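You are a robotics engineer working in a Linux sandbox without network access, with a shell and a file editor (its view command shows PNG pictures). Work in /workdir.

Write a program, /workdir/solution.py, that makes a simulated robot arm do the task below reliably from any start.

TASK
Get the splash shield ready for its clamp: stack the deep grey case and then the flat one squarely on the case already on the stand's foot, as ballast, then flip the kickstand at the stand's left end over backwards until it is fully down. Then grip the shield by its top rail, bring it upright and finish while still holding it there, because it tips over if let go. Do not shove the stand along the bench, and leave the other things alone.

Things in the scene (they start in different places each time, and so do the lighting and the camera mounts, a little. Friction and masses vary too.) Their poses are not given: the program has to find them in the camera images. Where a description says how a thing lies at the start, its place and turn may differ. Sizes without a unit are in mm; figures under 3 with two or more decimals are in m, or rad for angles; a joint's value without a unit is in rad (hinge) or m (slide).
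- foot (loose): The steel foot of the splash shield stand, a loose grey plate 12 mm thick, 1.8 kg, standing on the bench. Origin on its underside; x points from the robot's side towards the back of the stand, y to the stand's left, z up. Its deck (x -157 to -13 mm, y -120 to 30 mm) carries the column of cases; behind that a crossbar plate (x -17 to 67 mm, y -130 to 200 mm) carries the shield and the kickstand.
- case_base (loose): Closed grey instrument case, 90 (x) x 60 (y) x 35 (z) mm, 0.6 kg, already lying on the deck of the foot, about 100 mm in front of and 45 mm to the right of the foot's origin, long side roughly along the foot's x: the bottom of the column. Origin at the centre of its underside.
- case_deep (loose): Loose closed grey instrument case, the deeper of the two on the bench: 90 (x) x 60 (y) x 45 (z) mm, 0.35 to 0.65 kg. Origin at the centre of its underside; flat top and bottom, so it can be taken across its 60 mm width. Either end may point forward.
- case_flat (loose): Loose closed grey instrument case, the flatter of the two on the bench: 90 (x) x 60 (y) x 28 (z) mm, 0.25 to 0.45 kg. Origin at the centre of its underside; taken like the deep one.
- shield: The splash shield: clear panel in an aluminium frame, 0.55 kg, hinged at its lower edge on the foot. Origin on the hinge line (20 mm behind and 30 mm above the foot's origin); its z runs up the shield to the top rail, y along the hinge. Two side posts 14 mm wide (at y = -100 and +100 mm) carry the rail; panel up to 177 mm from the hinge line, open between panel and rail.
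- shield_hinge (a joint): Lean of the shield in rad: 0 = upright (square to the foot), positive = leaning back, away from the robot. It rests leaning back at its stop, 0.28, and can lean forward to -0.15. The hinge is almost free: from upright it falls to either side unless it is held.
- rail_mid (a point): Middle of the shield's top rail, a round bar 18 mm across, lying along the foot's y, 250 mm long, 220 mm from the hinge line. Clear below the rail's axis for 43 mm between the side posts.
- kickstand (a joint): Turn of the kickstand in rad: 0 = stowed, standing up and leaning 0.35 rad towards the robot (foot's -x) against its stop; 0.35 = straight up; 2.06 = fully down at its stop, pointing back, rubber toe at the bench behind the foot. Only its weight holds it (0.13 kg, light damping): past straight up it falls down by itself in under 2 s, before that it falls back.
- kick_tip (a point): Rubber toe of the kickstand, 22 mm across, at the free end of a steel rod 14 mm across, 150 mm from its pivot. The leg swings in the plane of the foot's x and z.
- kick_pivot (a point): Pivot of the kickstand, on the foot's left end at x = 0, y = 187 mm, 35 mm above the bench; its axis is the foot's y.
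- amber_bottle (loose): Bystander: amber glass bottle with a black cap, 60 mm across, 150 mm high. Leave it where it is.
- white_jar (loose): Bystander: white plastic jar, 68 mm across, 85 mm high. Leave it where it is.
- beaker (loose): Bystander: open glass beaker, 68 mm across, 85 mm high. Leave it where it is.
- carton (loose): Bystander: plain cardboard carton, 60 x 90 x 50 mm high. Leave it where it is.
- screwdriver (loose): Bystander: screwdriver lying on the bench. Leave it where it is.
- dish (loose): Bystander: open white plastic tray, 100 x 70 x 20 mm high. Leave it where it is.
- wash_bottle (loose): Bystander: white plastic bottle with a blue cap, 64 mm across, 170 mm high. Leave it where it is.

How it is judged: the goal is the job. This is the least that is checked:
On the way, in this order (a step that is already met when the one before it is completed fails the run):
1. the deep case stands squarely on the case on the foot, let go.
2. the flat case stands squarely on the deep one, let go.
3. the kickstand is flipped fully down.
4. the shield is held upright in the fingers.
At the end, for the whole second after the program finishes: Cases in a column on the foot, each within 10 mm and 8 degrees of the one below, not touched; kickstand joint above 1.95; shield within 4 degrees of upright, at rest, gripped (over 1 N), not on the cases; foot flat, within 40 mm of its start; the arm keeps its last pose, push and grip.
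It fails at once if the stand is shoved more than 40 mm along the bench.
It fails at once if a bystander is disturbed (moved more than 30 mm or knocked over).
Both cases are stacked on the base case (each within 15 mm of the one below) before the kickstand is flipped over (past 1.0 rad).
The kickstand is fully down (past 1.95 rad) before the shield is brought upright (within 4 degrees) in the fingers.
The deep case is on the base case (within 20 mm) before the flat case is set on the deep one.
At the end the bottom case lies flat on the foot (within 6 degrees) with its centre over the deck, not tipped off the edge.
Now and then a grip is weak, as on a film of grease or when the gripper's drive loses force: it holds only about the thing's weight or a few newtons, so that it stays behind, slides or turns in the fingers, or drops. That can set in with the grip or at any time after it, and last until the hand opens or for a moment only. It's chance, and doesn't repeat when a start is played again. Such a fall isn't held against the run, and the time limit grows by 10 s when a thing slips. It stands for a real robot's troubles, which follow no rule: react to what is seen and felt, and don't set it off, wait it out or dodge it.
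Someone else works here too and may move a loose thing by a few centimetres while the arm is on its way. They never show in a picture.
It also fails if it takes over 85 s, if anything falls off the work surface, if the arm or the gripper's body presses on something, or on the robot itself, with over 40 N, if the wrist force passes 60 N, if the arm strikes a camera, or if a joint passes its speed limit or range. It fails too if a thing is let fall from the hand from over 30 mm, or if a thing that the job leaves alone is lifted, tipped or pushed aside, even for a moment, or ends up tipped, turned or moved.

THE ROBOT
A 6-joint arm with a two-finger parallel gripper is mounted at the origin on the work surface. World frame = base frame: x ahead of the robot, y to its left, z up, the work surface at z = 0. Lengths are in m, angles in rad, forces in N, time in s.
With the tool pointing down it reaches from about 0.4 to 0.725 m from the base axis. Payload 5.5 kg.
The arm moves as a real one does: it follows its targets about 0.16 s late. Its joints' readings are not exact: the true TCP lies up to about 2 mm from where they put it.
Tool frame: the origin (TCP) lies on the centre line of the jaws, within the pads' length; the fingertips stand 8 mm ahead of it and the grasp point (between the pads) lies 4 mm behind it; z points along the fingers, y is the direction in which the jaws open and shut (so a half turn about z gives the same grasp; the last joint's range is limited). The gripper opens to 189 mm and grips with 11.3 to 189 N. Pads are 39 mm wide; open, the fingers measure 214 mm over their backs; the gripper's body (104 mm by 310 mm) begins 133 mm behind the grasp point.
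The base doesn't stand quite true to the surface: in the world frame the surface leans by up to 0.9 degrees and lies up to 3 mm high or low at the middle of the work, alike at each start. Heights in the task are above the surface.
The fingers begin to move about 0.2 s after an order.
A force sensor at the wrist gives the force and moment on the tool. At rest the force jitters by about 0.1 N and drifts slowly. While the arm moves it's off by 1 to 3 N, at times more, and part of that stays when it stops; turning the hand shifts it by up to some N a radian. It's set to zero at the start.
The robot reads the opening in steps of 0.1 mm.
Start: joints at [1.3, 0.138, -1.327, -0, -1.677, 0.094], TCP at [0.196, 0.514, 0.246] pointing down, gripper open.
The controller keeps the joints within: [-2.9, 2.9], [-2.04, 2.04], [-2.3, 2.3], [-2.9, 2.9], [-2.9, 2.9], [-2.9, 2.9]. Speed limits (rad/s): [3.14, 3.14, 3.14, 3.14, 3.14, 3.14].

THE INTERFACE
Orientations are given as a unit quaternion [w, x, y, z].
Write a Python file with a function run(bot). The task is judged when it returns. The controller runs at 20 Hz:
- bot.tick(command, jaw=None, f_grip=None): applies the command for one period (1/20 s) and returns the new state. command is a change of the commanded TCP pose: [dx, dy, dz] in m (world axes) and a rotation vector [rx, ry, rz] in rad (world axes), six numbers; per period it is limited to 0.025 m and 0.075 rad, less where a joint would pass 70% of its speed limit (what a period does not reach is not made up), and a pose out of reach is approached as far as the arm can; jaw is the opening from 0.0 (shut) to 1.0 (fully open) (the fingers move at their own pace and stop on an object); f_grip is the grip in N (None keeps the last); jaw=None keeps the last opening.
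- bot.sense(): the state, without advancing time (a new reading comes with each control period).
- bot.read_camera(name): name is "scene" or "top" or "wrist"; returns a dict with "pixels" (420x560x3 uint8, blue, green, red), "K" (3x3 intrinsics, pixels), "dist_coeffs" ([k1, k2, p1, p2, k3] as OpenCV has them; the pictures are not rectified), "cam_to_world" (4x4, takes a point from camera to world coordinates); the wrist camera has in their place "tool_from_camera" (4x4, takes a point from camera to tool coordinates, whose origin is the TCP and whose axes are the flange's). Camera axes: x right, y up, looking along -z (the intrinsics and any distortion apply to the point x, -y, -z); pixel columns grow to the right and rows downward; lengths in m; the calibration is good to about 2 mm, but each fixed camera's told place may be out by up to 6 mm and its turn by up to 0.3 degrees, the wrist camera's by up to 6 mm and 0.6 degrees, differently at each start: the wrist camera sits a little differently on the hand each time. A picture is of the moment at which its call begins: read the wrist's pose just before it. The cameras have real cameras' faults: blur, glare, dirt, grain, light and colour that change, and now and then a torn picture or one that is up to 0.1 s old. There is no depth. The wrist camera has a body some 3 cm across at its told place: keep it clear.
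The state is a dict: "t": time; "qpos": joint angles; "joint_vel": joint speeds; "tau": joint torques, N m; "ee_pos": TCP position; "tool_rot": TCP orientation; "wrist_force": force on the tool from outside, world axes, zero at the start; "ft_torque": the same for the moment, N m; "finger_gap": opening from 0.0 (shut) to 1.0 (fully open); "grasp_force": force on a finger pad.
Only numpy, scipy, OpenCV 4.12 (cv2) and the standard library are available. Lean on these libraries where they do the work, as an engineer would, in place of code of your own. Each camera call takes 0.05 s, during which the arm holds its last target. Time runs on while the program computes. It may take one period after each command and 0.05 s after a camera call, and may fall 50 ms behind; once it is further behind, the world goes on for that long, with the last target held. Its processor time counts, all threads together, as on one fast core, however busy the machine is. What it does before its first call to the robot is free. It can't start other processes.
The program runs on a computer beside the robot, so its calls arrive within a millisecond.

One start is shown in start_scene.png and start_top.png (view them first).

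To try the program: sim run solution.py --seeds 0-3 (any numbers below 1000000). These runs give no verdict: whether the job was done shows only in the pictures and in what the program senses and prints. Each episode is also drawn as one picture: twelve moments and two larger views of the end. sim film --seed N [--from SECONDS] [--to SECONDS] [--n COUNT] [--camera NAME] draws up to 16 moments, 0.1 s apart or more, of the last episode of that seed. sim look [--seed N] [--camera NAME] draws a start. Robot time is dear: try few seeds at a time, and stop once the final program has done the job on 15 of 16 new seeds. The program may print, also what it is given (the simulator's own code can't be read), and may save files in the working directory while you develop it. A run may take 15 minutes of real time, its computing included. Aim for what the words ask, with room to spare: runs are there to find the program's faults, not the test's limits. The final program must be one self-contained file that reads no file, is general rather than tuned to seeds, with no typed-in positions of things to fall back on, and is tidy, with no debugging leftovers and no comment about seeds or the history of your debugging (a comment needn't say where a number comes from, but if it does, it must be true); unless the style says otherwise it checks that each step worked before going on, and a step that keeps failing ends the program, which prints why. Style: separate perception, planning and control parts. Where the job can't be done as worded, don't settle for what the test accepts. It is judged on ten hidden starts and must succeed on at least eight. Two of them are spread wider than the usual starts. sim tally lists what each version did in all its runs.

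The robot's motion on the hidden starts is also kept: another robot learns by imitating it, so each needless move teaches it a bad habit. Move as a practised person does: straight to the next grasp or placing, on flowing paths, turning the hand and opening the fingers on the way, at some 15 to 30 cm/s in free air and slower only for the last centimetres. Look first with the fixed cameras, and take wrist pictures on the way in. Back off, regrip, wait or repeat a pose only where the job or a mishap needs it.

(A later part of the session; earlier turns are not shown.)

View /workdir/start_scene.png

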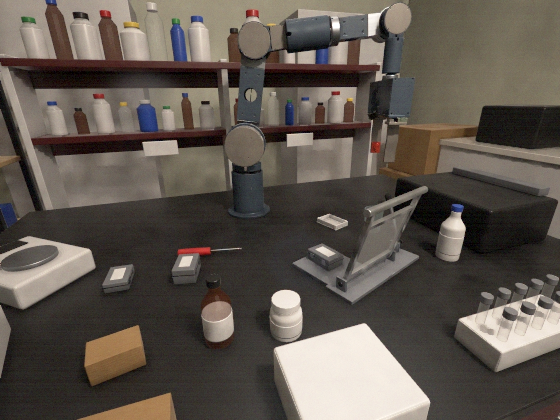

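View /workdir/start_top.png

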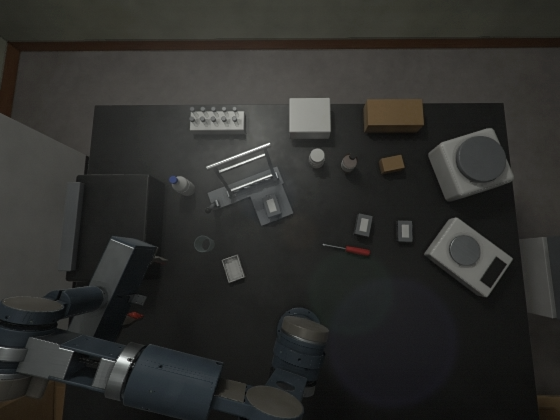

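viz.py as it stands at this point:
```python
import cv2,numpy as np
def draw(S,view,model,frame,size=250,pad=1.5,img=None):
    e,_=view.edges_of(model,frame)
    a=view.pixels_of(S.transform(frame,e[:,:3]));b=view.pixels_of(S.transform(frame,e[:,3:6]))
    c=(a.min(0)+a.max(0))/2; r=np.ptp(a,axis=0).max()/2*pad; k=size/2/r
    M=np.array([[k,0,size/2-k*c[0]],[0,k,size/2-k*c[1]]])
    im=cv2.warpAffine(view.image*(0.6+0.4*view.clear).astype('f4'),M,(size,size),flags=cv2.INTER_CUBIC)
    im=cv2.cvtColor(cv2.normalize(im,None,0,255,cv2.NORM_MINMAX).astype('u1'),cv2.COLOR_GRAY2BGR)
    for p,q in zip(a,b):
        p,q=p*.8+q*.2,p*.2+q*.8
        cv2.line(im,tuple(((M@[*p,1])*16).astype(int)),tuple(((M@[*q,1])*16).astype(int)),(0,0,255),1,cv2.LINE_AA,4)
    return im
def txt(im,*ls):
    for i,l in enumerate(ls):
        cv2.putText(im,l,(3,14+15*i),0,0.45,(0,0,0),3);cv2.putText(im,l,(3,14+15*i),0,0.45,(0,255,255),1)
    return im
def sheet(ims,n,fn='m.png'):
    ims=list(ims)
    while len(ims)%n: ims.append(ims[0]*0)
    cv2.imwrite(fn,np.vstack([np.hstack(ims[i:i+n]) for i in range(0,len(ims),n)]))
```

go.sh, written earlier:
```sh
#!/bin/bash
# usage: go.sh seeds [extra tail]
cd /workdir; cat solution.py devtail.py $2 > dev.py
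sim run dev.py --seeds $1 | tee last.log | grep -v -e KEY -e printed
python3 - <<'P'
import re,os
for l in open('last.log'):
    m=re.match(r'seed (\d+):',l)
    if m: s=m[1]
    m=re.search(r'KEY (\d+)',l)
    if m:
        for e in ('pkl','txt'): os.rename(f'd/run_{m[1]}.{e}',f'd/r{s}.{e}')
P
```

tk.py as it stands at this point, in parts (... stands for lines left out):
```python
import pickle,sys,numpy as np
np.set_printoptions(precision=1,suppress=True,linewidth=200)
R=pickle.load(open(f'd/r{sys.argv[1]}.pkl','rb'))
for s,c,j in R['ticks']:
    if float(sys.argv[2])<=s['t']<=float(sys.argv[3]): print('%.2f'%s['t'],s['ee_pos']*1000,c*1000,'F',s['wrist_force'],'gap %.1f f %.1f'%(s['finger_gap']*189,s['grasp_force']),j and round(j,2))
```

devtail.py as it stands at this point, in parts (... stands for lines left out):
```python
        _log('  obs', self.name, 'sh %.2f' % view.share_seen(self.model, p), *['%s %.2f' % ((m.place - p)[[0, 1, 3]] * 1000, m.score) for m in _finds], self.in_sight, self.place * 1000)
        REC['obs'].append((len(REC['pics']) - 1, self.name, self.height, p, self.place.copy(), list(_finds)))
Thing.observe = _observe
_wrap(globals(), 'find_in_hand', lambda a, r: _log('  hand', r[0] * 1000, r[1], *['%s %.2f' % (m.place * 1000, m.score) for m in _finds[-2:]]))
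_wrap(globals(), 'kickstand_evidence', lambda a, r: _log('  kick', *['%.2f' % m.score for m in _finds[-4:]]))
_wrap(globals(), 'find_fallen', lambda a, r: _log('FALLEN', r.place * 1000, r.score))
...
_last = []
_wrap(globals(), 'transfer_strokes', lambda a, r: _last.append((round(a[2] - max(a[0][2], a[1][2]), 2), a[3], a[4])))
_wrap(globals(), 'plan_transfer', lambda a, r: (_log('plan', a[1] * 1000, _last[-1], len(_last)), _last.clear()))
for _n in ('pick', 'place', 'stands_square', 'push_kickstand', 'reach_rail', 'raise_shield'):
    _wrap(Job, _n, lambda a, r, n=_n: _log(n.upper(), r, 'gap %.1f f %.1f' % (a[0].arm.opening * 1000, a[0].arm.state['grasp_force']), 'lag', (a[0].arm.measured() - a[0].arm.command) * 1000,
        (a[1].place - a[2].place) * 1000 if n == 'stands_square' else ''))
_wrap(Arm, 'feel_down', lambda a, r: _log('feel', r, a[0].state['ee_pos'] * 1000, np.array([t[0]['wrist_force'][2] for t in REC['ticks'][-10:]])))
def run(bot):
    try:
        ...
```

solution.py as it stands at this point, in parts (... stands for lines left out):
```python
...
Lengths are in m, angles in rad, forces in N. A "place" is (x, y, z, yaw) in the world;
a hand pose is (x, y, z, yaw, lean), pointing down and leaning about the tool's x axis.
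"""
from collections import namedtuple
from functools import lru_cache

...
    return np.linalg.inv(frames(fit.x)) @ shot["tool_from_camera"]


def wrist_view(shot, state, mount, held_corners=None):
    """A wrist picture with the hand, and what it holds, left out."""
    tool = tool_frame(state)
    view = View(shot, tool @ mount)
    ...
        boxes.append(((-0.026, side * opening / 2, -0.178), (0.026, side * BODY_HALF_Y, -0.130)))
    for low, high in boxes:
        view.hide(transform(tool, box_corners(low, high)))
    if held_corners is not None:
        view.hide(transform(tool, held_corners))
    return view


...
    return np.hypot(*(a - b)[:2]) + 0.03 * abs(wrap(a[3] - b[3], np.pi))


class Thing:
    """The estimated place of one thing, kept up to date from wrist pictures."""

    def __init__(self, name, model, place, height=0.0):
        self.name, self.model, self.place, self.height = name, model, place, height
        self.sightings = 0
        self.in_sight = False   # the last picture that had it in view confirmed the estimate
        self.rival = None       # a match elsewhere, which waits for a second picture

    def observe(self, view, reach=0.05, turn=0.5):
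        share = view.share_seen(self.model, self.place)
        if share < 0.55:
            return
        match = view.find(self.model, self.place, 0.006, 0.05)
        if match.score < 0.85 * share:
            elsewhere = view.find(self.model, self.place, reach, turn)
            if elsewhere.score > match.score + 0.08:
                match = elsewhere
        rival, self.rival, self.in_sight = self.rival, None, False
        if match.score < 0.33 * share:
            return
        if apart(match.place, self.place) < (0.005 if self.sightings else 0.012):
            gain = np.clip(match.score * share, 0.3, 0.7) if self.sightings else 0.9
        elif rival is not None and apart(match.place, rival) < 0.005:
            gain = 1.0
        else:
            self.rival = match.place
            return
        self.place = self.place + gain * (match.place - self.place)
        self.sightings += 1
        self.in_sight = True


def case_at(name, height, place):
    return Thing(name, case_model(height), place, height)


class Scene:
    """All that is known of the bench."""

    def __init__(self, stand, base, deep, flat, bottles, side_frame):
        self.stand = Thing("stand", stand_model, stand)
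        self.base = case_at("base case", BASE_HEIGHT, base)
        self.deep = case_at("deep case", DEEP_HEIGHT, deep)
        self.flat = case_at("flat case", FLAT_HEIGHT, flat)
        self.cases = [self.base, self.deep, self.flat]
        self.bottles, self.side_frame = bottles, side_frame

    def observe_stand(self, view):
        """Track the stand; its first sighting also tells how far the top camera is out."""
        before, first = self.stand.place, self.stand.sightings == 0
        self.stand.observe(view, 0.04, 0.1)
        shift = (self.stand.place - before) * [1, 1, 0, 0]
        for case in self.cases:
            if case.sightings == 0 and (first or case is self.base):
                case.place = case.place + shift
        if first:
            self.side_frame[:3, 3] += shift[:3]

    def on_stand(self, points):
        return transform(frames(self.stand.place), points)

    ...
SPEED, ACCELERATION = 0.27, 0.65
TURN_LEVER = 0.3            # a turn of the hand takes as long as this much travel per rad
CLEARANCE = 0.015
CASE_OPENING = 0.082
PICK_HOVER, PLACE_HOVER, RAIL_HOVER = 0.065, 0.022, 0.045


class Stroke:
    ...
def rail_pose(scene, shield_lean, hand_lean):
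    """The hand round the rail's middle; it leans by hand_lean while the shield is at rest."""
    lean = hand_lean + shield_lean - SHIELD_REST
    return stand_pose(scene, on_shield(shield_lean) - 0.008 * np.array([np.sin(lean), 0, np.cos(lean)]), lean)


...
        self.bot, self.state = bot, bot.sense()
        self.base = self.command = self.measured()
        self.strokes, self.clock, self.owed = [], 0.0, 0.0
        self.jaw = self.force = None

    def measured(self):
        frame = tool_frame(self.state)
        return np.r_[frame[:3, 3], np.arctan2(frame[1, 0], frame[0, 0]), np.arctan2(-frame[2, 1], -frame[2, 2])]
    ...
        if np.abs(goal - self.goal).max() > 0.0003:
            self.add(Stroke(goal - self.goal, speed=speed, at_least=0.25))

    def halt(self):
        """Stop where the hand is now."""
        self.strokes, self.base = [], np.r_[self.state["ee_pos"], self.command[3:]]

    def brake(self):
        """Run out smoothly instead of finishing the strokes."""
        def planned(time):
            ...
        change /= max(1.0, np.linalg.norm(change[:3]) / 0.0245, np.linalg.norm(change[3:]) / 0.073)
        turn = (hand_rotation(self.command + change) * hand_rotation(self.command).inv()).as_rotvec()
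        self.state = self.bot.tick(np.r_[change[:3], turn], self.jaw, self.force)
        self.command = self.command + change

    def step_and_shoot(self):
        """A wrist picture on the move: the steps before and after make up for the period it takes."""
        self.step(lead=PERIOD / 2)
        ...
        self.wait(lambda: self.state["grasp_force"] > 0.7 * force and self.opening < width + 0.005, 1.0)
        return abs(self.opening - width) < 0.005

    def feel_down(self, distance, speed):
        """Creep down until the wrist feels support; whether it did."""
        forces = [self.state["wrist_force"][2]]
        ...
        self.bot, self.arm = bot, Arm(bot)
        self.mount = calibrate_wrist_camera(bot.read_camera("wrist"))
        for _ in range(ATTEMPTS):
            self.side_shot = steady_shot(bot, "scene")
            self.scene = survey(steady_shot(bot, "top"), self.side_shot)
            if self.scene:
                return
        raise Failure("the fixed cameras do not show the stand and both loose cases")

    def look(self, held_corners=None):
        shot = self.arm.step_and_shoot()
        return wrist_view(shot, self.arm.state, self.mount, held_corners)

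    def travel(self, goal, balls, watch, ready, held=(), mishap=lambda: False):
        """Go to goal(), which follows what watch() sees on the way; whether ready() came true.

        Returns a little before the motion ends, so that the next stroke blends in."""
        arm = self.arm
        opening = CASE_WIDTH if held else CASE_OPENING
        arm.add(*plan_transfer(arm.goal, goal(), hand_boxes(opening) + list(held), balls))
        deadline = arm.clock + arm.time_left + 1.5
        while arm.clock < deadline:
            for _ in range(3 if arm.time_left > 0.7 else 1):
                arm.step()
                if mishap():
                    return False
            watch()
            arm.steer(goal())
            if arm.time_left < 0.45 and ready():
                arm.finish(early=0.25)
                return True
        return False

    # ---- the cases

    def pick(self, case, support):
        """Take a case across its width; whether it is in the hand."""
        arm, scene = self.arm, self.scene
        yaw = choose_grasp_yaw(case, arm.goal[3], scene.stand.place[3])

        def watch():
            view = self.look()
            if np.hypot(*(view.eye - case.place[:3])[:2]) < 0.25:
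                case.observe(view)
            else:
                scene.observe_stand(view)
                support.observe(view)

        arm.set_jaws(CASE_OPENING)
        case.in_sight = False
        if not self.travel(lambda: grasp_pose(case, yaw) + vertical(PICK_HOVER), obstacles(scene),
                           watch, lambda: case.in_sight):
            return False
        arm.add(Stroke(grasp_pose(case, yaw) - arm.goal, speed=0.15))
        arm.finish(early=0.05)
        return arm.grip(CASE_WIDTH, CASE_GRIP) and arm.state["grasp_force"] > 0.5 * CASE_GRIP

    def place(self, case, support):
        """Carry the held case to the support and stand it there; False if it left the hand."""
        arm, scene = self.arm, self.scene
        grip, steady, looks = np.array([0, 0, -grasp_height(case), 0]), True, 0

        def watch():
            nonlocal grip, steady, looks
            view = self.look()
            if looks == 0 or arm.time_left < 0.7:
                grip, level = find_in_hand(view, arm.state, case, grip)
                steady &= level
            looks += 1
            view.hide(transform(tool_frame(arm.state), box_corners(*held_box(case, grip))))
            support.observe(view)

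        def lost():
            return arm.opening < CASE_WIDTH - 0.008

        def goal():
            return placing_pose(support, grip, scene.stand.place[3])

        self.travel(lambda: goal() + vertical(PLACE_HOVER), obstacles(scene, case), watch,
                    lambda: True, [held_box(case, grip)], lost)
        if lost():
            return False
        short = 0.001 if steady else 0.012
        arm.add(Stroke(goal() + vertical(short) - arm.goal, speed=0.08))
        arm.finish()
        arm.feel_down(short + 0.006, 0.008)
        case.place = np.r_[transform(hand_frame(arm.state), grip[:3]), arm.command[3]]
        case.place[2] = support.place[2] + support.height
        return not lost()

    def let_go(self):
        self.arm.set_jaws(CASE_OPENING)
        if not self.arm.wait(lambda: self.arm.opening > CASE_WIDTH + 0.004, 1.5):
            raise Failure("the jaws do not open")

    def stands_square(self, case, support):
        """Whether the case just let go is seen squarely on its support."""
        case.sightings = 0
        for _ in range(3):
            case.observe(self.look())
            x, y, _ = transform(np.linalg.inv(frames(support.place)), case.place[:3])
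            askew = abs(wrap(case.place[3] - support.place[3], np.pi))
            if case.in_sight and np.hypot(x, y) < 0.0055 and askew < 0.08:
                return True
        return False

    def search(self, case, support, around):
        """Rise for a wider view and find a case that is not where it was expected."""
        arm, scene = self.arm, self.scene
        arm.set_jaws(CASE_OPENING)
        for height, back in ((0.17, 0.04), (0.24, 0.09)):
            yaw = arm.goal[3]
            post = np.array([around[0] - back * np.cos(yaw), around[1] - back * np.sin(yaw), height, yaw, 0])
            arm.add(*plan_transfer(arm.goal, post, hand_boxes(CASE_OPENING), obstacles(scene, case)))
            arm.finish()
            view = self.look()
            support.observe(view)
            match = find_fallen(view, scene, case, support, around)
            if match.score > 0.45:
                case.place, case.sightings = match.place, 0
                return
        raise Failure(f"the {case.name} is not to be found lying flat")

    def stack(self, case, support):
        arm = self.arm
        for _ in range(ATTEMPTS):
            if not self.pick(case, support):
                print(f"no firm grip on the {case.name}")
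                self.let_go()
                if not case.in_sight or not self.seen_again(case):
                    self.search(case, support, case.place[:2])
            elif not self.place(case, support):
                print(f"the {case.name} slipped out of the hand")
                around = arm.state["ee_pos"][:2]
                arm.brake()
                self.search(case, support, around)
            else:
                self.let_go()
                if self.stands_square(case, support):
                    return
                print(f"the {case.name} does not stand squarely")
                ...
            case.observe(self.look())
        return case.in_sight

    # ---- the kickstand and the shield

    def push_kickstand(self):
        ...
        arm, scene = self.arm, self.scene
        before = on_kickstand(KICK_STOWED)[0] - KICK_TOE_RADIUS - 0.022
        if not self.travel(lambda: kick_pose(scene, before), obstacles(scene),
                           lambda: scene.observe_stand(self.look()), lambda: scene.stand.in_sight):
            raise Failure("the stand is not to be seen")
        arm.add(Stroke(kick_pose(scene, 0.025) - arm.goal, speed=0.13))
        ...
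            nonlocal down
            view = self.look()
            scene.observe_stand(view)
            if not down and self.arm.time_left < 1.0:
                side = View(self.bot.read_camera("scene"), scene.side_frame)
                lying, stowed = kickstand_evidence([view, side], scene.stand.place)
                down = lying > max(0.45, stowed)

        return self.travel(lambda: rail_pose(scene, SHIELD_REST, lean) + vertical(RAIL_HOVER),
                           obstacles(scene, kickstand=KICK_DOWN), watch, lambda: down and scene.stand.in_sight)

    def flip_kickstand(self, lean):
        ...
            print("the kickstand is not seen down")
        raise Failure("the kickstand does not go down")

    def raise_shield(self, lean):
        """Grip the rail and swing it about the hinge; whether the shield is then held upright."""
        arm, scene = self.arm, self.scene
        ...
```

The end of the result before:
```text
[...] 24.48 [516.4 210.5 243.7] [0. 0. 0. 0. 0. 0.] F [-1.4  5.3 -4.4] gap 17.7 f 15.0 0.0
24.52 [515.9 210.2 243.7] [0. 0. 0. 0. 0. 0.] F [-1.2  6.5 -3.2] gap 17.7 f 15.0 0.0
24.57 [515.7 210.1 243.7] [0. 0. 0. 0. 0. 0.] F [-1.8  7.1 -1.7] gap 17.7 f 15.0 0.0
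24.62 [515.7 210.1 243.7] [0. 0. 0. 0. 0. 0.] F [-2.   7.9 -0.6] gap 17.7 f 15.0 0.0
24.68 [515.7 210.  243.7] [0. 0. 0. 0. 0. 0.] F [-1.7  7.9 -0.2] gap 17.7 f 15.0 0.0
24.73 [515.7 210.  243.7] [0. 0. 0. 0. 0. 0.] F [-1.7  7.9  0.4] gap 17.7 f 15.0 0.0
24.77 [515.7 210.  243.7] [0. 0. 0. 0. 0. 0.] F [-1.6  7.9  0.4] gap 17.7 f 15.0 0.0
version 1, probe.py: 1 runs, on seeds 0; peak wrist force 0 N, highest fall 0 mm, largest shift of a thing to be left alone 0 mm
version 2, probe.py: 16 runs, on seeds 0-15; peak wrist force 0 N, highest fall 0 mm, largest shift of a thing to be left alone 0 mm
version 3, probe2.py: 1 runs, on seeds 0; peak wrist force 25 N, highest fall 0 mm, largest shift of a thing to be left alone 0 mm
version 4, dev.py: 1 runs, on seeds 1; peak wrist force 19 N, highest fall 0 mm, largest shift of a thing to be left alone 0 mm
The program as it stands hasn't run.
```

```bash
cd /workdir; cat > wv.py <<'E'
import pickle,sys,numpy as np,cv2,solution as S
from viz import *
R=pickle.load(open(f'd/r{sys.argv[1]}.pkl','rb')); rs=[tuple(map(float,a.split(':'))) for a in sys.argv[2:]]
ims=[]
for i,(n,s,c) in enumerate(R['pics']):
    if n!='wrist' or not any(a<=s['t']<=b for a,b in rs): continue
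    v=S.wrist_view(c,s,R['mount'])
    im=cv2.undistort(c['pixels'],c['K'],c['dist_coeffs'])
    cs,_=cv2.findContours(v.clear,cv2.RETR_LIST,cv2.CHAIN_APPROX_SIMPLE); cv2.drawContours(im,cs,-1,(0,160,0),1)
    for o in R['obs']:
        if o[0]==i:
            m=S.stand_model if o[1]=='stand' else S.case_model(o[2]); F=S.frames(o[4]); e=v.edges_of(m,F)
            for a,b in zip(v.pixels_of(S.transform(F,e['start'])),v.pixels_of(S.transform(F,e['end']))):
                cv2.line(im,tuple(((a*.75+b*.25)*16).astype(int).tolist()),tuple(((a*.25+b*.75)*16).astype(int).tolist()),(0,0,255),1,cv2.LINE_AA,4)
    ims.append(txt(im[:370],'%.2f'%s['t']))
sheet(ims[:16],4 if len(ims)>9 else 3)
E
python3 wv.py 1 5.4:6.1 8.2:8.6 9.9:10 16:16.5 21.8:22.3
```

View /workdir/m.png

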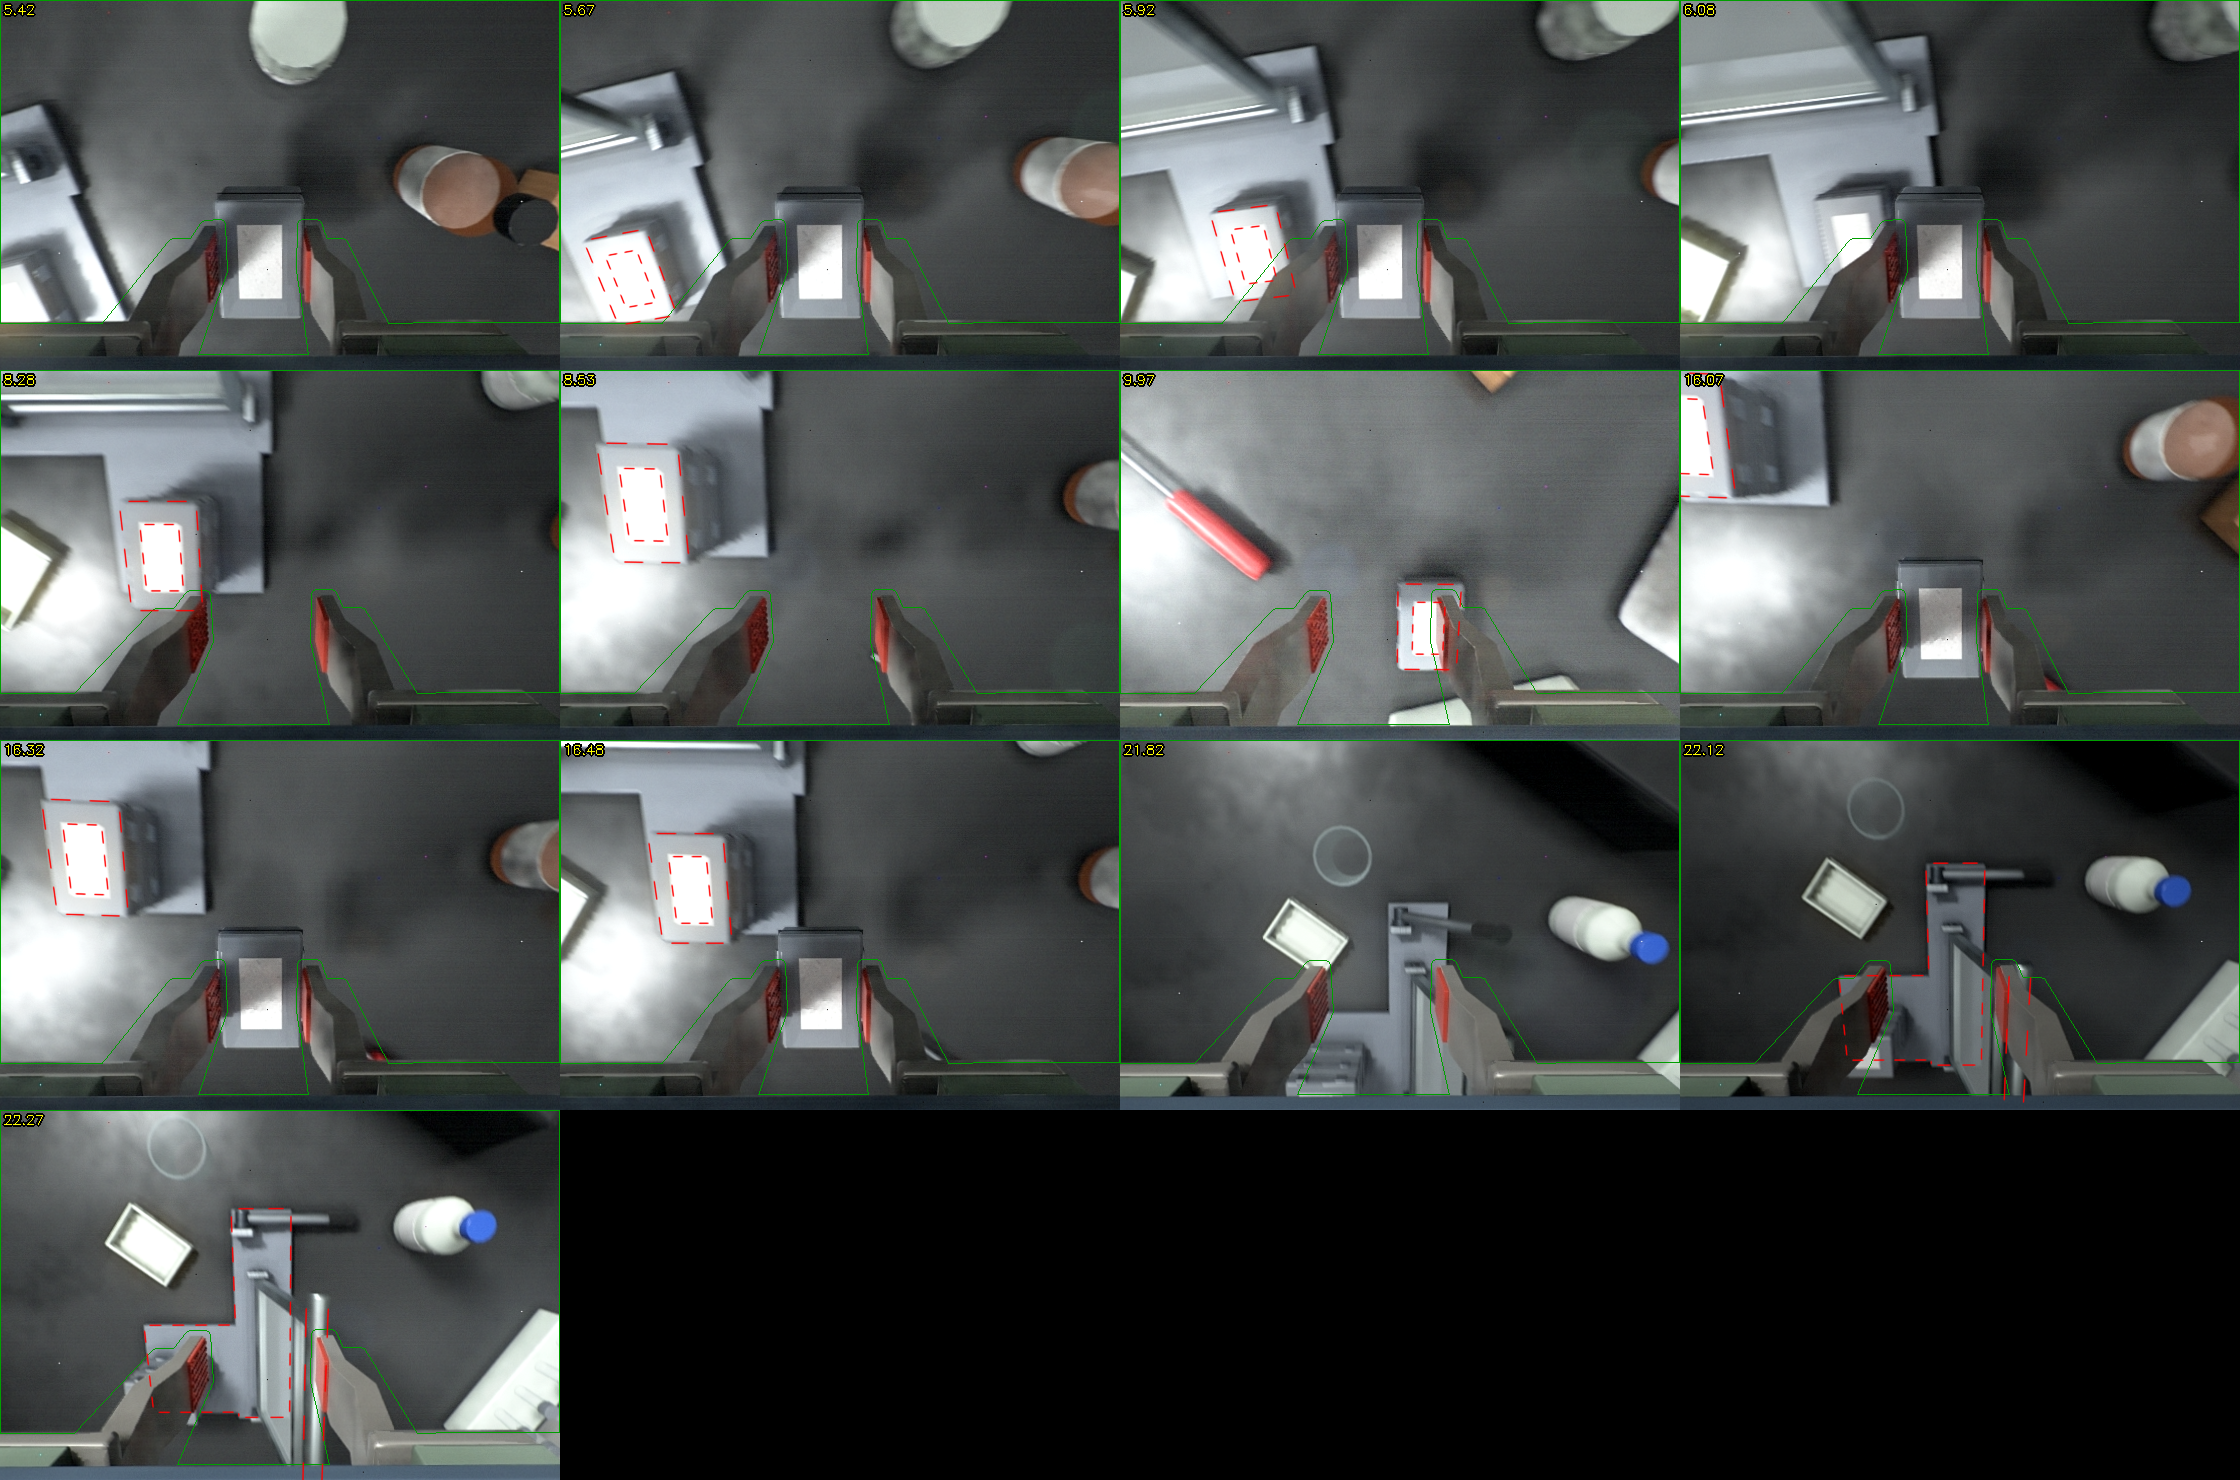

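```bash
cd /workdir; python3 - <<'E'
s=open('solution.py').read()
def rep(a,b,c=1):
    global s
    assert s.count(a)>=1,a
    s=s.replace(a,b)
def between(a,b,new):
    global s
    i=s.index(a);j=s.index(b,i) if b else len(s); s=s[:i]+new+s[j:]
between("class Thing:","def case_at",'''class Thing:
    """The estimated place of one thing, kept up to date from wrist pictures."""

    def __init__(self, name, model, place, height=0.0):
        self.name, self.model, self.height = name, model, height
        self.reset(place)

    def reset(self, place):
        self.place = place
        self.weight = 0.0       # of the wrist sightings in the estimate
        self.in_sight = False   # the last picture confirmed the estimate
        self.rival = None       # a match elsewhere: it was moved, or the picture was stale

    def observe(self, view, reach=0.05, turn=0.5):
        self.in_sight = False
        share = view.share_seen(self.model, self.place)
        if share < 0.5:
            return
        match = view.find(self.model, self.place, 0.006, 0.05)
        if match.score < 0.85 * share:
            elsewhere = view.find(self.model, self.place, reach, turn)
            if elsewhere.score > match.score + 0.08:
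                match = elsewhere
        if match.score < 0.3:
            return
        rival, self.rival = self.rival, None
        if apart(match.place, self.place) > (0.005 if self.weight else 0.015):
            if rival is None or apart(match.place, rival) > 0.005:
                self.rival = match.place
                return
            self.weight = 0.0
        weight = (match.score / np.linalg.norm(view.eye - self.place[:3])) ** 3
        self.weight = 0.7 * self.weight + weight
        self.place = self.place + weight / self.weight * (match.place - self.place)
        self.in_sight = True


def stands_on(case, support):
    """Whether the case is believed to stand squarely on the support."""
    x, y, z = transform(np.linalg.inv(frames(support.place)), case.place[:3])
    askew = wrap(case.place[3] - support.place[3], np.pi)
    return np.hypot(x, y) < 0.006 and abs(z - support.height) < 0.005 and abs(askew) < 0.085


''')
rep("self.stand.sightings == 0","not self.stand.weight")
rep("case.sightings == 0 and","not case.weight and")
rep("""        if first:
            self.side_frame""","""        if first:
            self.side_frame""")
rep('''    def on_stand(self''','''    def in_doubt(self):
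        return any(thing.rival is not None for thing in [self.stand, *self.cases])

    def on_stand(self''')
between("    def halt(self","    def brake",'''    def halt(self):
        """Stop where the hand is now, easing off upwards by a hair."""
        self.strokes, self.base = [], np.r_[self.state["ee_pos"] + [0, 0, 0.0003], self.command[3:]]

''')
between("    def feel_down","# =====",'''    def descend(self, stroke, firmness, stop):
        """Follow a stroke until the wrist feels support, or stop() holds; whether it was cut short."""
        self.add(stroke)
        while self.time_left > 0:
            self.step()
            if stop() or self.upward_forces[-1] > np.median(self.upward_forces) + firmness:
                self.halt()
                return True
        return False


''')
rep("        self.jaw = self.force = None\n","        self.jaw = self.force = None\n        self.upward_forces = deque(maxlen=21)\n")
rep("        self.command = self.command + change\n","        self.command = self.command + change\n        self.upward_forces.append(self.state[\"wrist_force\"][2])\n")
rep("import namedtuple","import deque, namedtuple")
between("    def travel(","    # ---- the cases",'''    def travel(self, goal, balls, watch, ready, held=(), mishap=lambda: False):
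        """Go to goal(), which follows what watch() sees on the way; whether ready() came true.

        Returns a little before the motion ends, so that the next stroke blends in."""
        arm = self.arm
        opening = CASE_WIDTH if held else CASE_OPENING
        arm.add(*plan_transfer(arm.goal, goal(), hand_boxes(opening) + list(held), balls))
        deadline, pause = arm.clock + arm.time_left + 2.0, 5
        while arm.clock < deadline:
            if arm.wait(mishap, pause * PERIOD):
                return False
            watch()
            arm.steer(goal())
            if arm.time_left < 0.3 and ready():
                return True
            pause = 1 if self.scene.in_doubt() else np.clip(round(arm.time_left / PERIOD) - 7, 1, 3)
        return False

''')
between("    def pick(","    # ---- the kickstand",'''    def pick(self, case, support):
        """Take a case across its width; whether it is firmly in the hand."""
        arm, scene = self.arm, self.scene
        yaw = choose_grasp_yaw(case, arm.goal[3], scene.stand.place[3])

        def watch():
            view = self.look()
            if np.hypot(*(arm.state["ee_pos"] - case.place[:3])[:2]) < 0.2:
                case.observe(view)
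            else:
                case.in_sight = False
                scene.observe_stand(view)
                support.observe(view)

        arm.set_jaws(CASE_OPENING)
        if not self.travel(lambda: grasp_pose(case, yaw) + vertical(PICK_HOVER), obstacles(scene),
                           watch, lambda: case.in_sight):
            return False
        arm.add(Stroke(grasp_pose(case, yaw) - arm.goal, speed=0.14))
        arm.step()
        watch()
        if case.rival is not None:
            watch()
        if apart(case.place, arm.goal[:4]) > 0.006:
            arm.halt()
            return False
        arm.steer(grasp_pose(case, yaw))
        arm.finish(early=0.05)
        return arm.grip(CASE_WIDTH, CASE_GRIP) and arm.state["grasp_force"] > 0.5 * CASE_GRIP

    def place(self, case, support):
        """Carry the held case to the support and stand it there; False if it left the hand."""
        arm, scene = self.arm, self.scene
        grip, steady = np.array([0, 0, case.place[2] - arm.state["ee_pos"][2], 0]), True

        def watch():
            nonlocal grip, steady
            view = self.look()
            if support.rival is None:
                grip, level = find_in_hand(view, arm.state, case, grip)
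                steady &= level
            view.hide(transform(tool_frame(arm.state), box_corners(*held_box(case, grip))))
            support.observe(view)

        def lost():
            return arm.opening < CASE_WIDTH - 0.008

        def goal():
            return placing_pose(support, grip, scene.stand.place[3])

        if not self.travel(lambda: goal() + vertical(PLACE_HOVER), obstacles(scene, case), watch,
                           lambda: True, [held_box(case, grip)], lost):
            arm.brake()
            return False
        # A case that has shifted in the fingers may touch early, so the creeping starts higher.
        short = 0.002 if steady else 0.012
        if not arm.descend(Stroke(goal() + vertical(short) - arm.goal, speed=0.08), 10.0, lost):
            if not arm.descend(Stroke(vertical(-short - 0.05), speed=0.009), 4.0, lost):
                raise Failure(f"nothing bears the {case.name}")
        x, y, _ = transform(hand_frame(arm.state), grip[:3])
        case.reset(np.array([x, y, support.place[2] + support.height, arm.command[3]]))
        return not lost()

    def let_go(self, case):
        """Open the jaws and see where the case stands."""
        self.arm.set_jaws(CASE_OPENING)
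        if not self.arm.wait(lambda: self.arm.opening > CASE_WIDTH + 0.004, 1.5):
            raise Failure("the jaws do not open")
        for _ in range(3):
            case.observe(self.look())
            if case.in_sight:
                return

    def search(self, case, support, around):
        """Rise for a wider view and find a case that is not where it was expected."""
        arm, scene = self.arm, self.scene
        arm.set_jaws(CASE_OPENING)
        for height, back in ((0.17, 0.03), (0.25, 0.08)):
            yaw = arm.goal[3]
            post = np.array([around[0] - back * np.cos(yaw), around[1] - back * np.sin(yaw), height, yaw, 0])
            arm.add(*plan_transfer(arm.goal, post, hand_boxes(CASE_OPENING), obstacles(scene, case)))
            arm.finish()
            match = find_fallen(self.look(), scene, case, support, around)
            if match.score > 0.45:
                case.reset(match.place)
                return
        raise Failure(f"the {case.name} is not to be found lying flat")

    def stack(self, case, support):
        for _ in range(ATTEMPTS):
            held = self.pick(case, support)
            if held and not self.place(case, support):
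                print(f"The {case.name} slipped out of the hand.")
                self.search(case, support, self.arm.state["ee_pos"][:2])
            else:
                self.let_go(case)
                if not case.in_sight:
                    self.search(case, support, case.place[:2])
            if stands_on(case, support):
                return
            print(f"The {case.name} is not squarely on the {support.name}; trying again.")
        raise Failure(f"the {case.name} could not be stacked")

''')
rep("lambda: scene.stand.in_sight):","lambda: scene.stand.rival is None):")
rep("if not down and self.arm.time_left < 1.0:","if self.arm.time_left < 0.3:")
rep("lambda: down and scene.stand.in_sight","lambda: down and scene.stand.rival is None")
between("    def raise_shield","    def do(",'''    def shield_lean(self):
        """The held shield's lean, from the hand's place over the foot as the wrist camera sees it."""
        stand = self.scene.stand.place
        foot = self.look().find(foot_model, stand, 0.02, 0.05)
        rail = transform(tool_frame(self.arm.state), [0, 0, -RAIL_DEPTH])
        x, _, z = transform(np.linalg.inv(frames(foot.place if foot.score > 0.5 else stand)), rail) - HINGE
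        return np.arctan2(x, z)

    def swing_shield(self, start, end, lean):
        first, middle, last = (rail_pose(self.scene, angle, lean) for angle in (start, (start + end) / 2, end))
        self.arm.add(Stroke(last - first, speed=0.12, bow=middle - (first + last) / 2))
        self.arm.finish()
        self.arm.wait(lambda: np.abs(self.arm.state["joint_vel"]).max() < 0.015, 0.6)

    def raise_shield(self, lean):
        """Grip the rail, swing it about the hinge and check that it is held upright."""
        arm = self.arm
        # Shutting a little in front of the rail lifts the shield off its stop instead of pressing on it.
        gripped = SHIELD_REST - 0.012
        arm.add(Stroke(rail_pose(self.scene, gripped, lean) - arm.goal, speed=0.14))
        arm.finish(early=0.1)
        if not arm.grip(2 * RAIL_RADIUS, RAIL_GRIP):
            raise Failure("the jaws did not shut on the rail")
        self.swing_shield(gripped, 0.0, lean)
        for _ in range(ATTEMPTS):
            if abs(arm.opening - 2 * RAIL_RADIUS) > 0.005:
                raise Failure("the rail has left the hand")
            error = self.shield_lean()
            if arm.state["grasp_force"] < 0.5 * RAIL_GRIP:
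                print("The grip on the rail is weak; renewing it.")
                arm.set_jaws(0.03)
                arm.wait(lambda: arm.opening > 0.026, 0.6)
                arm.grip(2 * RAIL_RADIUS, RAIL_GRIP)
            elif abs(error) > 0.035:
                self.swing_shield(error, 0.0, lean)
            else:
                print(f"Done: the shield is held {np.degrees(error):.1f} degrees from upright.")
                return
        raise Failure("the shield is not held firmly upright")

''')
rep("- 0.008 * np.array([np.sin(lean)","- RAIL_DEPTH * np.array([np.sin(lean)")
rep("CASE_OPENING = 0.082\n","CASE_OPENING = 0.082\nRAIL_DEPTH = 0.008          # how far behind the TCP the rail is held\n")
rep('''    def look(self, held_corners=None):''','''    def look(self):''');rep("self.mount, held_corners)","self.mount)")
rep("mount, held_corners=None)","mount)");rep('''    if held_corners is not None:
        view.hide(transform(tool, held_corners))
''','');rep("with the hand, and what it holds, left out","with the hand left out")
rep('''            self.side_shot = steady_shot(bot, "scene")
            self.scene = survey(steady_shot(bot, "top"), self.side_shot)''','''            self.scene = survey(steady_shot(bot, "top"), steady_shot(bot, "scene"))''')
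open('solution.py','w').write(s)
s=open('devtail.py').read()
rep("'stands_square', 'push","'let_go', 'push");rep("(a[1].place - a[2].place) * 1000 if n == 'stands_square' else ''","''")
rep("_wrap(Arm, 'feel_down'","_wrap(globals(), 'stands_on', lambda a, r: _log('STANDS', r, (a[0].place - a[1].place) * 1000))\n_wrap(Arm, 'descend'")
rep("_log('  hand'","_log('   hand'")
open('devtail.py','w').write(s)
E
./go.sh 0,9,15,12 || ./go.sh 0; cat d/r0.txt
```

```text
seed 0: ran (25.62 s, 0.33 s of it while the program computed)
  peaks (forces smoothed over 0.04 s; joint_speed as a share of its limit): {'wrist_N': 16.86, 'joint_speed': 0.4}
    Done: the shield is held 0.2 degrees from upright.
seed 9: ran (27.77 s, 0.37 s of it while the program computed)
  peaks (forces smoothed over 0.04 s; joint_speed as a share of its limit): {'wrist_N': 12.21, 'joint_speed': 0.35}; upsets: ['case_deep was moved 22 mm at 4.8 s']
    Done: the shield is held 0.5 degrees from upright.
seed 15: ran (24.86 s, 0.46 s of it while the program computed)
  peaks (forces smoothed over 0.04 s; joint_speed as a share of its limit): {'wrist_N': 18.01, 'joint_speed': 0.39}
    Done: the shield is held 0.1 degrees from upright.
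seed 12: ran (23.87 s, 0.42 s of it while the program computed)
  peaks (forces smoothed over 0.04 s; joint_speed as a share of its limit): {'wrist_N': 19.59, 'joint_speed': 0.27}
    Done: the shield is held 0.2 degrees from upright.
seed 0 drawn, picture: /workdir/pics/film_23_0.png
seed 9 drawn, picture: /workdir/pics/film_23_9.png
seed 12 drawn, picture: /workdir/pics/film_23_12.png
seed 15 drawn, picture: /workdir/pics/film_23_15.png
4 run
0.00 pair [ 446.8 -402.     1.4 1391. ] 2.42 [ 457.7 -186.7    1.2 1336.4] 2.47
0.00 plan [ 446.8 -402.    93.4 1391.     0. ] (np.float64(0.0), 0.1, False) 11
1.48   obs base case sh 0.60 [ -6.1  -1.2 -23.2] 0.49 [ -6.1  -1.2 -23.2] 0.49 True [456.8 137.4  13.4 -41.6]
1.73   obs stand sh 0.56 [-9.  -0.6  5.8] 0.58 True [555.  168.2   1.4 -96.7]
1.73   obs base case sh 0.65 [ 0.  -0.6  0. ] 0.71 True [456.8 136.9  13.4 -41.6]
1.98   obs stand sh 0.56 [ -2.1   0.5 -16. ] 0.44 [ -2.1   0.5 -16. ] 0.44 True [ 554.1  168.4    1.4 -103.4]
1.98   obs base case sh 0.50 [  0.5   1.1 -40.3] 0.37 [ 33.8 -46.5 140.9] 0.36 True [456.9 137.1  13.4 -48.2]
2.23   obs stand sh 0.62 [-0.5 -0.5  0. ] 0.55 True [ 553.8  168.1    1.4 -103.4]
2.23   obs base case sh 0.55 [-2.5  1.   0. ] 0.33 [ 14.4  13.4 113.7] 0.27 True [456.4 137.3  13.4 -48.2]
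2.48   obs stand sh 0.64 [ 0.5 -0.5  4.7] 0.77 True [ 554.2  167.8    1.4 -100. ]
2.48   obs base case sh 0.95 [-3.3  0.   0. ] 0.53 [-3.3  0.   0. ] 0.53 True [454.7 137.3  13.4 -48.2]
2.73   obs stand sh 0.62 [-0.9 -0.4  4.6] 0.65 True [553.8 167.6   1.4 -98.1]
2.73   obs base case sh 1.00 [-0.9 -0.9  0. ] 0.26 [ -36.   -51.1 -278.3] 0.27 False [454.7 137.3  13.4 -48.2]
2.98   obs stand sh 0.62 [ 0.4 -1.3 -9. ] 0.54 True [ 553.9  167.3    1.4 -100.5]
2.98   obs base case sh 1.00 [-0.4 -2.7  0. ] 0.19 [ -9.4  38.  -51.1] 0.23 False [454.7 137.3  13.4 -48.2]
3.23   obs base case sh 1.00 [-0.4 -2.2  0. ] 0.18 [  6.7 -18.8  34.2] 0.23 False [454.7 137.3  13.4 -48.2]
3.48   obs base case sh 0.60 [  0.   -5.9 -86. ] 0.19 [  3.6 -20.3 -34.4] 0.32 False [454.7 137.3  13.4 -48.2]
4.08   obs deep case sh 0.70 [4.5 7.6 0. ] 0.45 [ 7.2 23.4  0. ] 0.60 False [ 437.8 -402.6    1.4 1391. ]
4.22   obs deep case sh 0.90 [4.4 6.1 0. ] 0.49 [ 7.3 20.2  0. ] 0.44 True [ 442.2 -396.5    1.4 1391. ]
4.38   obs deep case sh 1.00 [-0.7 -5.8 13.8] 0.52 [-0.7 -5.8 13.8] 0.52 False [ 442.2 -396.5    1.4 1391. ]
4.53   obs deep case sh 1.00 [ 0.  -2.  12.7] 0.46 [ 0.  -2.  12.7] 0.46 True [ 442.2 -397.9    1.4 1399.6]
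4.67   obs deep case sh 1.00 [-1. -6.  0.] 0.48 [-1. -6.  0.] 0.48 False [ 442.2 -397.9    1.4 1399.6]
4.78   obs deep case sh 1.00 [-0.9 -5.3  0. ] 0.50 [-0.9 -5.3  0. ] 0.50 True [ 441.3 -403.1    1.4 1399.6]
5.58 PICK True gap 60.0 f 25.0 lag [ 0.4  0.   0.8  0.1 -0.7] 
5.58 plan [454.7 137.3  98.2 -48.2   0. ] (np.float64(0.0), 0, False) 1
7.67   obs base case sh 0.75 [5.1 0.  0. ] 0.23 [  8.8 -25.3 -69.8] 0.29 False [454.7 137.3  13.4 -48.2]
7.83   obs base case sh 1.00 [-0.4  0.4  0. ] 0.18 [-0.4  0.4  0. ] 0.18 False [454.7 137.3  13.4 -48.2]
7.97   obs base case sh 1.00 [ 2.1 -0.3  0. ] 0.18 [ 10.  -22.8 -39.5] 0.16 False [454.7 137.3  13.4 -48.2]
8.12   obs base case sh 1.00 [ 2.  -0.7  0. ] 0.19 [ 15.2 -20.3 398.8] 0.16 False [454.7 137.3  13.4 -48.2]
8.28   obs base case sh 1.00 [-0.3 -0.3 12.6] 0.30 [-0.3 -0.3 12.6] 0.30 True [454.6 137.2  13.4 -44.7]
8.53    hand [  0.    0.  -27.8 -19. ] True [  0.    0.  -27.8 -19. ] 0.52 [  0.5  -0.3 -27.1   0. ] 0.46
8.53   obs base case sh 0.50 [ -0.3   1.3 -24.2] 0.15 [ 16.2 -19.1 -36.3] 0.24 False [454.6 137.2  13.4 -44.7]
8.93 feel False [456.3 134.4  88.7] [-4.4 -4.5 -6.4 -6.2 -5.4 -2.5 -4.1 -7.6 -6.8 -3.2]
9.53 feel True [454.8 137.4  75.5] [-5.4 -5.2 -5.5 -5.8 -4.9 -5.2 -5.2 -4.8 -5.1 10.2]
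9.53 PLACE True gap 60.0 f 25.0 lag [0.3 0.2 2.4 0.  0.2] 
9.82   obs deep case sh 1.00 [-0.2  0.5 -9.5] 0.46 [-0.2  0.5 -9.5] 0.46 True [454.6 137.9  48.4 -54.2]
9.82 LET_GO None gap 76.2 f 0.0 lag [ 0.   0.1 -0.3 -0.1  0.3] 
9.82 STANDS True [ 0.   0.7 35.  -9.5]
9.82 plan [ 448.7 -187.3   88.2 1336.4    0. ] (np.float64(0.03), 0, False) 6
10.18   obs stand sh 0.56 [2.1 0.5 2.6] 0.48 [2.1 0.5 2.6] 0.48 True [554.9 167.5   1.4 -99.2]
10.18   obs deep case sh 1.00 [0.5 0.  0. ] 0.57 [0.5 0.  0. ] 0.57 True [455.  137.9  48.4 -54.2]
10.43   obs stand sh 0.64 [1.2 0.9 3. ] 0.54 [1.2 0.9 3. ] 0.54 True [555.4 167.9   1.4 -97.9]
10.43   obs deep case sh 1.00 [  0.    0.3 -10.9] 0.57 [  0.    0.3 -10.9] 0.57 True [455.  138.   48.4 -58.8]
10.68   obs stand sh 0.69 [0.3 0.6 3.1] 0.66 True [555.6 168.2   1.4 -96.3]
10.68   obs deep case sh 0.75 [-0.6  0.3 22.6] 0.38 [  7.4 -51.9  22.6] 0.39 True [454.9 138.   48.4 -55.7]
10.93   obs stand sh 0.54 [-0.6  0.3  3.2] 0.55 True [555.4 168.3   1.4 -95.5]
10.93   obs deep case sh 0.65 [ -1.8   0.9 -22.8] 0.30 [ 15.6  -0.6 -34.3] 0.28 False [454.9 138.   48.4 -55.7]
11.18   obs deep case sh 1.00 [-1.8  0.  11.6] 0.31 [-1.8  0.  11.6] 0.31 True [454.7 138.   48.4 -54.6]
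11.93   obs flat case sh 0.60 [  1.1   0.  -14.5] 0.49 [  1.1   0.  -14.5] 0.49 True [ 449.9 -187.3    1.2 1321.9]
12.18   obs flat case sh 0.90 [0. 0. 0.] 0.41 [0. 0. 0.] 0.41 True [ 449.9 -187.3    1.2 1321.9]
12.32   obs flat case sh 1.00 [ 0.3 -2.4 12.8] 0.35 [ 0.3 -2.4 12.8] 0.35 True [ 450.  -188.1    1.2 1326.2]
13.22 PICK True gap 60.0 f 25.0 lag [ 0.4  0.2  0.8 -0.1 -0.6] 
13.22 plan [454.7 138.  138.2 -54.6   0. ] (np.float64(0.0), 0, False) 1
13.53    hand [  0.    0.  -22.8   0. ] False [ -1.3   0.8 -22.8   9.9] 0.16 [  1.9   0.  -19.    0. ] 0.29
13.78    hand [  2.6   0.  -22.8   9.9] True [  2.6   0.  -22.8   9.9] 0.37 [  3.2   0.  -21.2   0. ] 0.37
14.03    hand [  2.3   1.  -22.8   0. ] True [  2.3   1.  -22.8   0. ] 0.35 [  2.6   0.8 -22.3   9.9] 0.34
14.28    hand [  2.3   1.6 -22.8  -9.9] True [  2.3   1.6 -22.8  -9.9] 0.38 [  2.3   1.6 -22.3   0. ] 0.36
14.53    hand [  2.1   0.5 -22.8   9.9] True [  2.1   0.5 -22.8   9.9] 0.44 [  1.8  -0.  -23.4  -9.9] 0.43
14.53   obs deep case sh 0.70 [6.4 0.  0. ] 0.17 [ 30.6 -16.1 -25.6] 0.21 False [454.7 138.   48.4 -54.6]
14.78    hand [  1.8  -0.  -22.8  19.9] True [  1.8  -0.  -22.8  19.9] 0.52 [  1.3   0.3 -23.9   9.9] 0.52
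14.78   obs deep case sh 1.00 [  5.6   0.  -12.5] 0.15 [-44.8 -53.7 -87.3] 0.23 False [454.7 138.   48.4 -54.6]
15.03    hand [  2.1  -0.  -22.8  -9.9] True [  2.1  -0.  -22.8  -9.9] 0.70 [  1.3  -0.  -24.4  19.9] 0.62
15.03   obs deep case sh 1.00 [ 1.6 -0.3 12.2] 0.18 [ 14.4 -28.2  36.6] 0.24 False [454.7 138.   48.4 -54.6]
15.28    hand [  3.9  -0.3 -22.8   9.9] True [  3.9  -0.3 -22.8   9.9] 0.59 [ -1.1  -0.  -28.2  -9.9] 0.64
15.28   obs deep case sh 1.00 [-1.6  0.3 11.9] 0.31 [-1.6  0.3 11.9] 0.31 True [454.5 138.1  48.4 -53.3]
15.53    hand [  3.1  -0.3 -22.8 -39.5] True [  3.1  -0.3 -22.8 -39.5] 0.41 [  4.7  -0.3 -19.1   9.9] 0.42
15.68    hand [  2.4  -0.3 -22.8   0.1] True [  2.4  -0.3 -22.8   0.1] 0.39 [  4.7  -0.3 -31.4 -39.5] 0.33
15.97 feel False [450.2 134.6 132.1] [-2.2 -2.3 -2.9 -2.2 -3.3 -2.4 -1.6 -1.9 -4.2 -3.5]
17.12 feel True [452.3 138.6 120. ] [-2.5 -3.  -2.6 -2.5 -2.5 -2.8 -2.7 -2.2 -2.2 10.5]
17.12 PLACE True gap 59.9 f 25.0 lag [ 0.1  0.2  1.9 -0.   0.1] 
17.43   obs flat case sh 1.00 [-2.6  0.   0. ] 0.79 [-2.6  0.   0. ] 0.79 True [452.  138.2  93.4 -53.3]
17.43 LET_GO None gap 76.2 f 0.0 lag [ 0.   0.  -0.4 -0.   0.1] 
17.43 STANDS True [-2.6  0.2 45.   0. ]
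17.43 plan [ 435.9  367.6  171.3 1475.3    0. ] (np.float64(0.0), 0, False) 1
17.77   obs stand sh 0.67 [ 0.6  0.  -3.1] 0.57 [ 0.6  0.  -3.1] 0.57 True [555.6 168.3   1.4 -96.4]
18.02   obs stand sh 0.67 [1.  0.3 0. ] 0.77 True [556.1 168.4   1.4 -96.4]
18.27   obs stand sh 0.69 [-0.3  0.7  3.6] 0.63 True [556.  168.6   1.4 -95.5]
18.52   obs stand sh 0.67 [0.  0.7 3.6] 0.58 True [556.  168.8   1.4 -94.7]
18.77   obs stand sh 0.59 [ 0.  -0.4 -3.7] 0.73 True [556.  168.6   1.4 -96.1]
19.02   obs stand sh 0.64 [-0.4  0.4 -3.9] 0.55 True [555.9 168.7   1.4 -96.8]
19.27   obs stand sh 0.64 [ 0.  -0.8  0. ] 0.74 True [555.9 168.4   1.4 -96.8]
20.68 PUSH_KICKSTAND None gap 82.1 f 0.1 lag [-19.5   3.2   1.    1.5  -0.4] 
20.68 plan [ 636.3  160.6  279.8 1474.     0. ] (np.float64(0.0), 0, False) 1
21.48   obs stand sh 0.54 [-1.  -2.1 -5.3] 0.58 True [555.8 168.2   1.4 -97.4]
21.73   obs stand sh 0.67 [-2.5 -1.  -5.2] 0.63 True [555.4 168.    1.4 -98.3]
21.88   obs stand sh 0.85 [-1.  -1.5 -5. ] 0.77 True [555.  167.5   1.4 -99.9]
21.88   kick 0.94 0.86 0.46 0.42
21.88 REACH_RAIL True gap 82.1 f 0.0 lag [-17.6  40.5   1.3   1.   -1.3] 
24.27 RAISE_SHIELD None gap 17.7 f 15.0 lag [ 0.1 -0.2  0.1 -0.3  1. ]
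```

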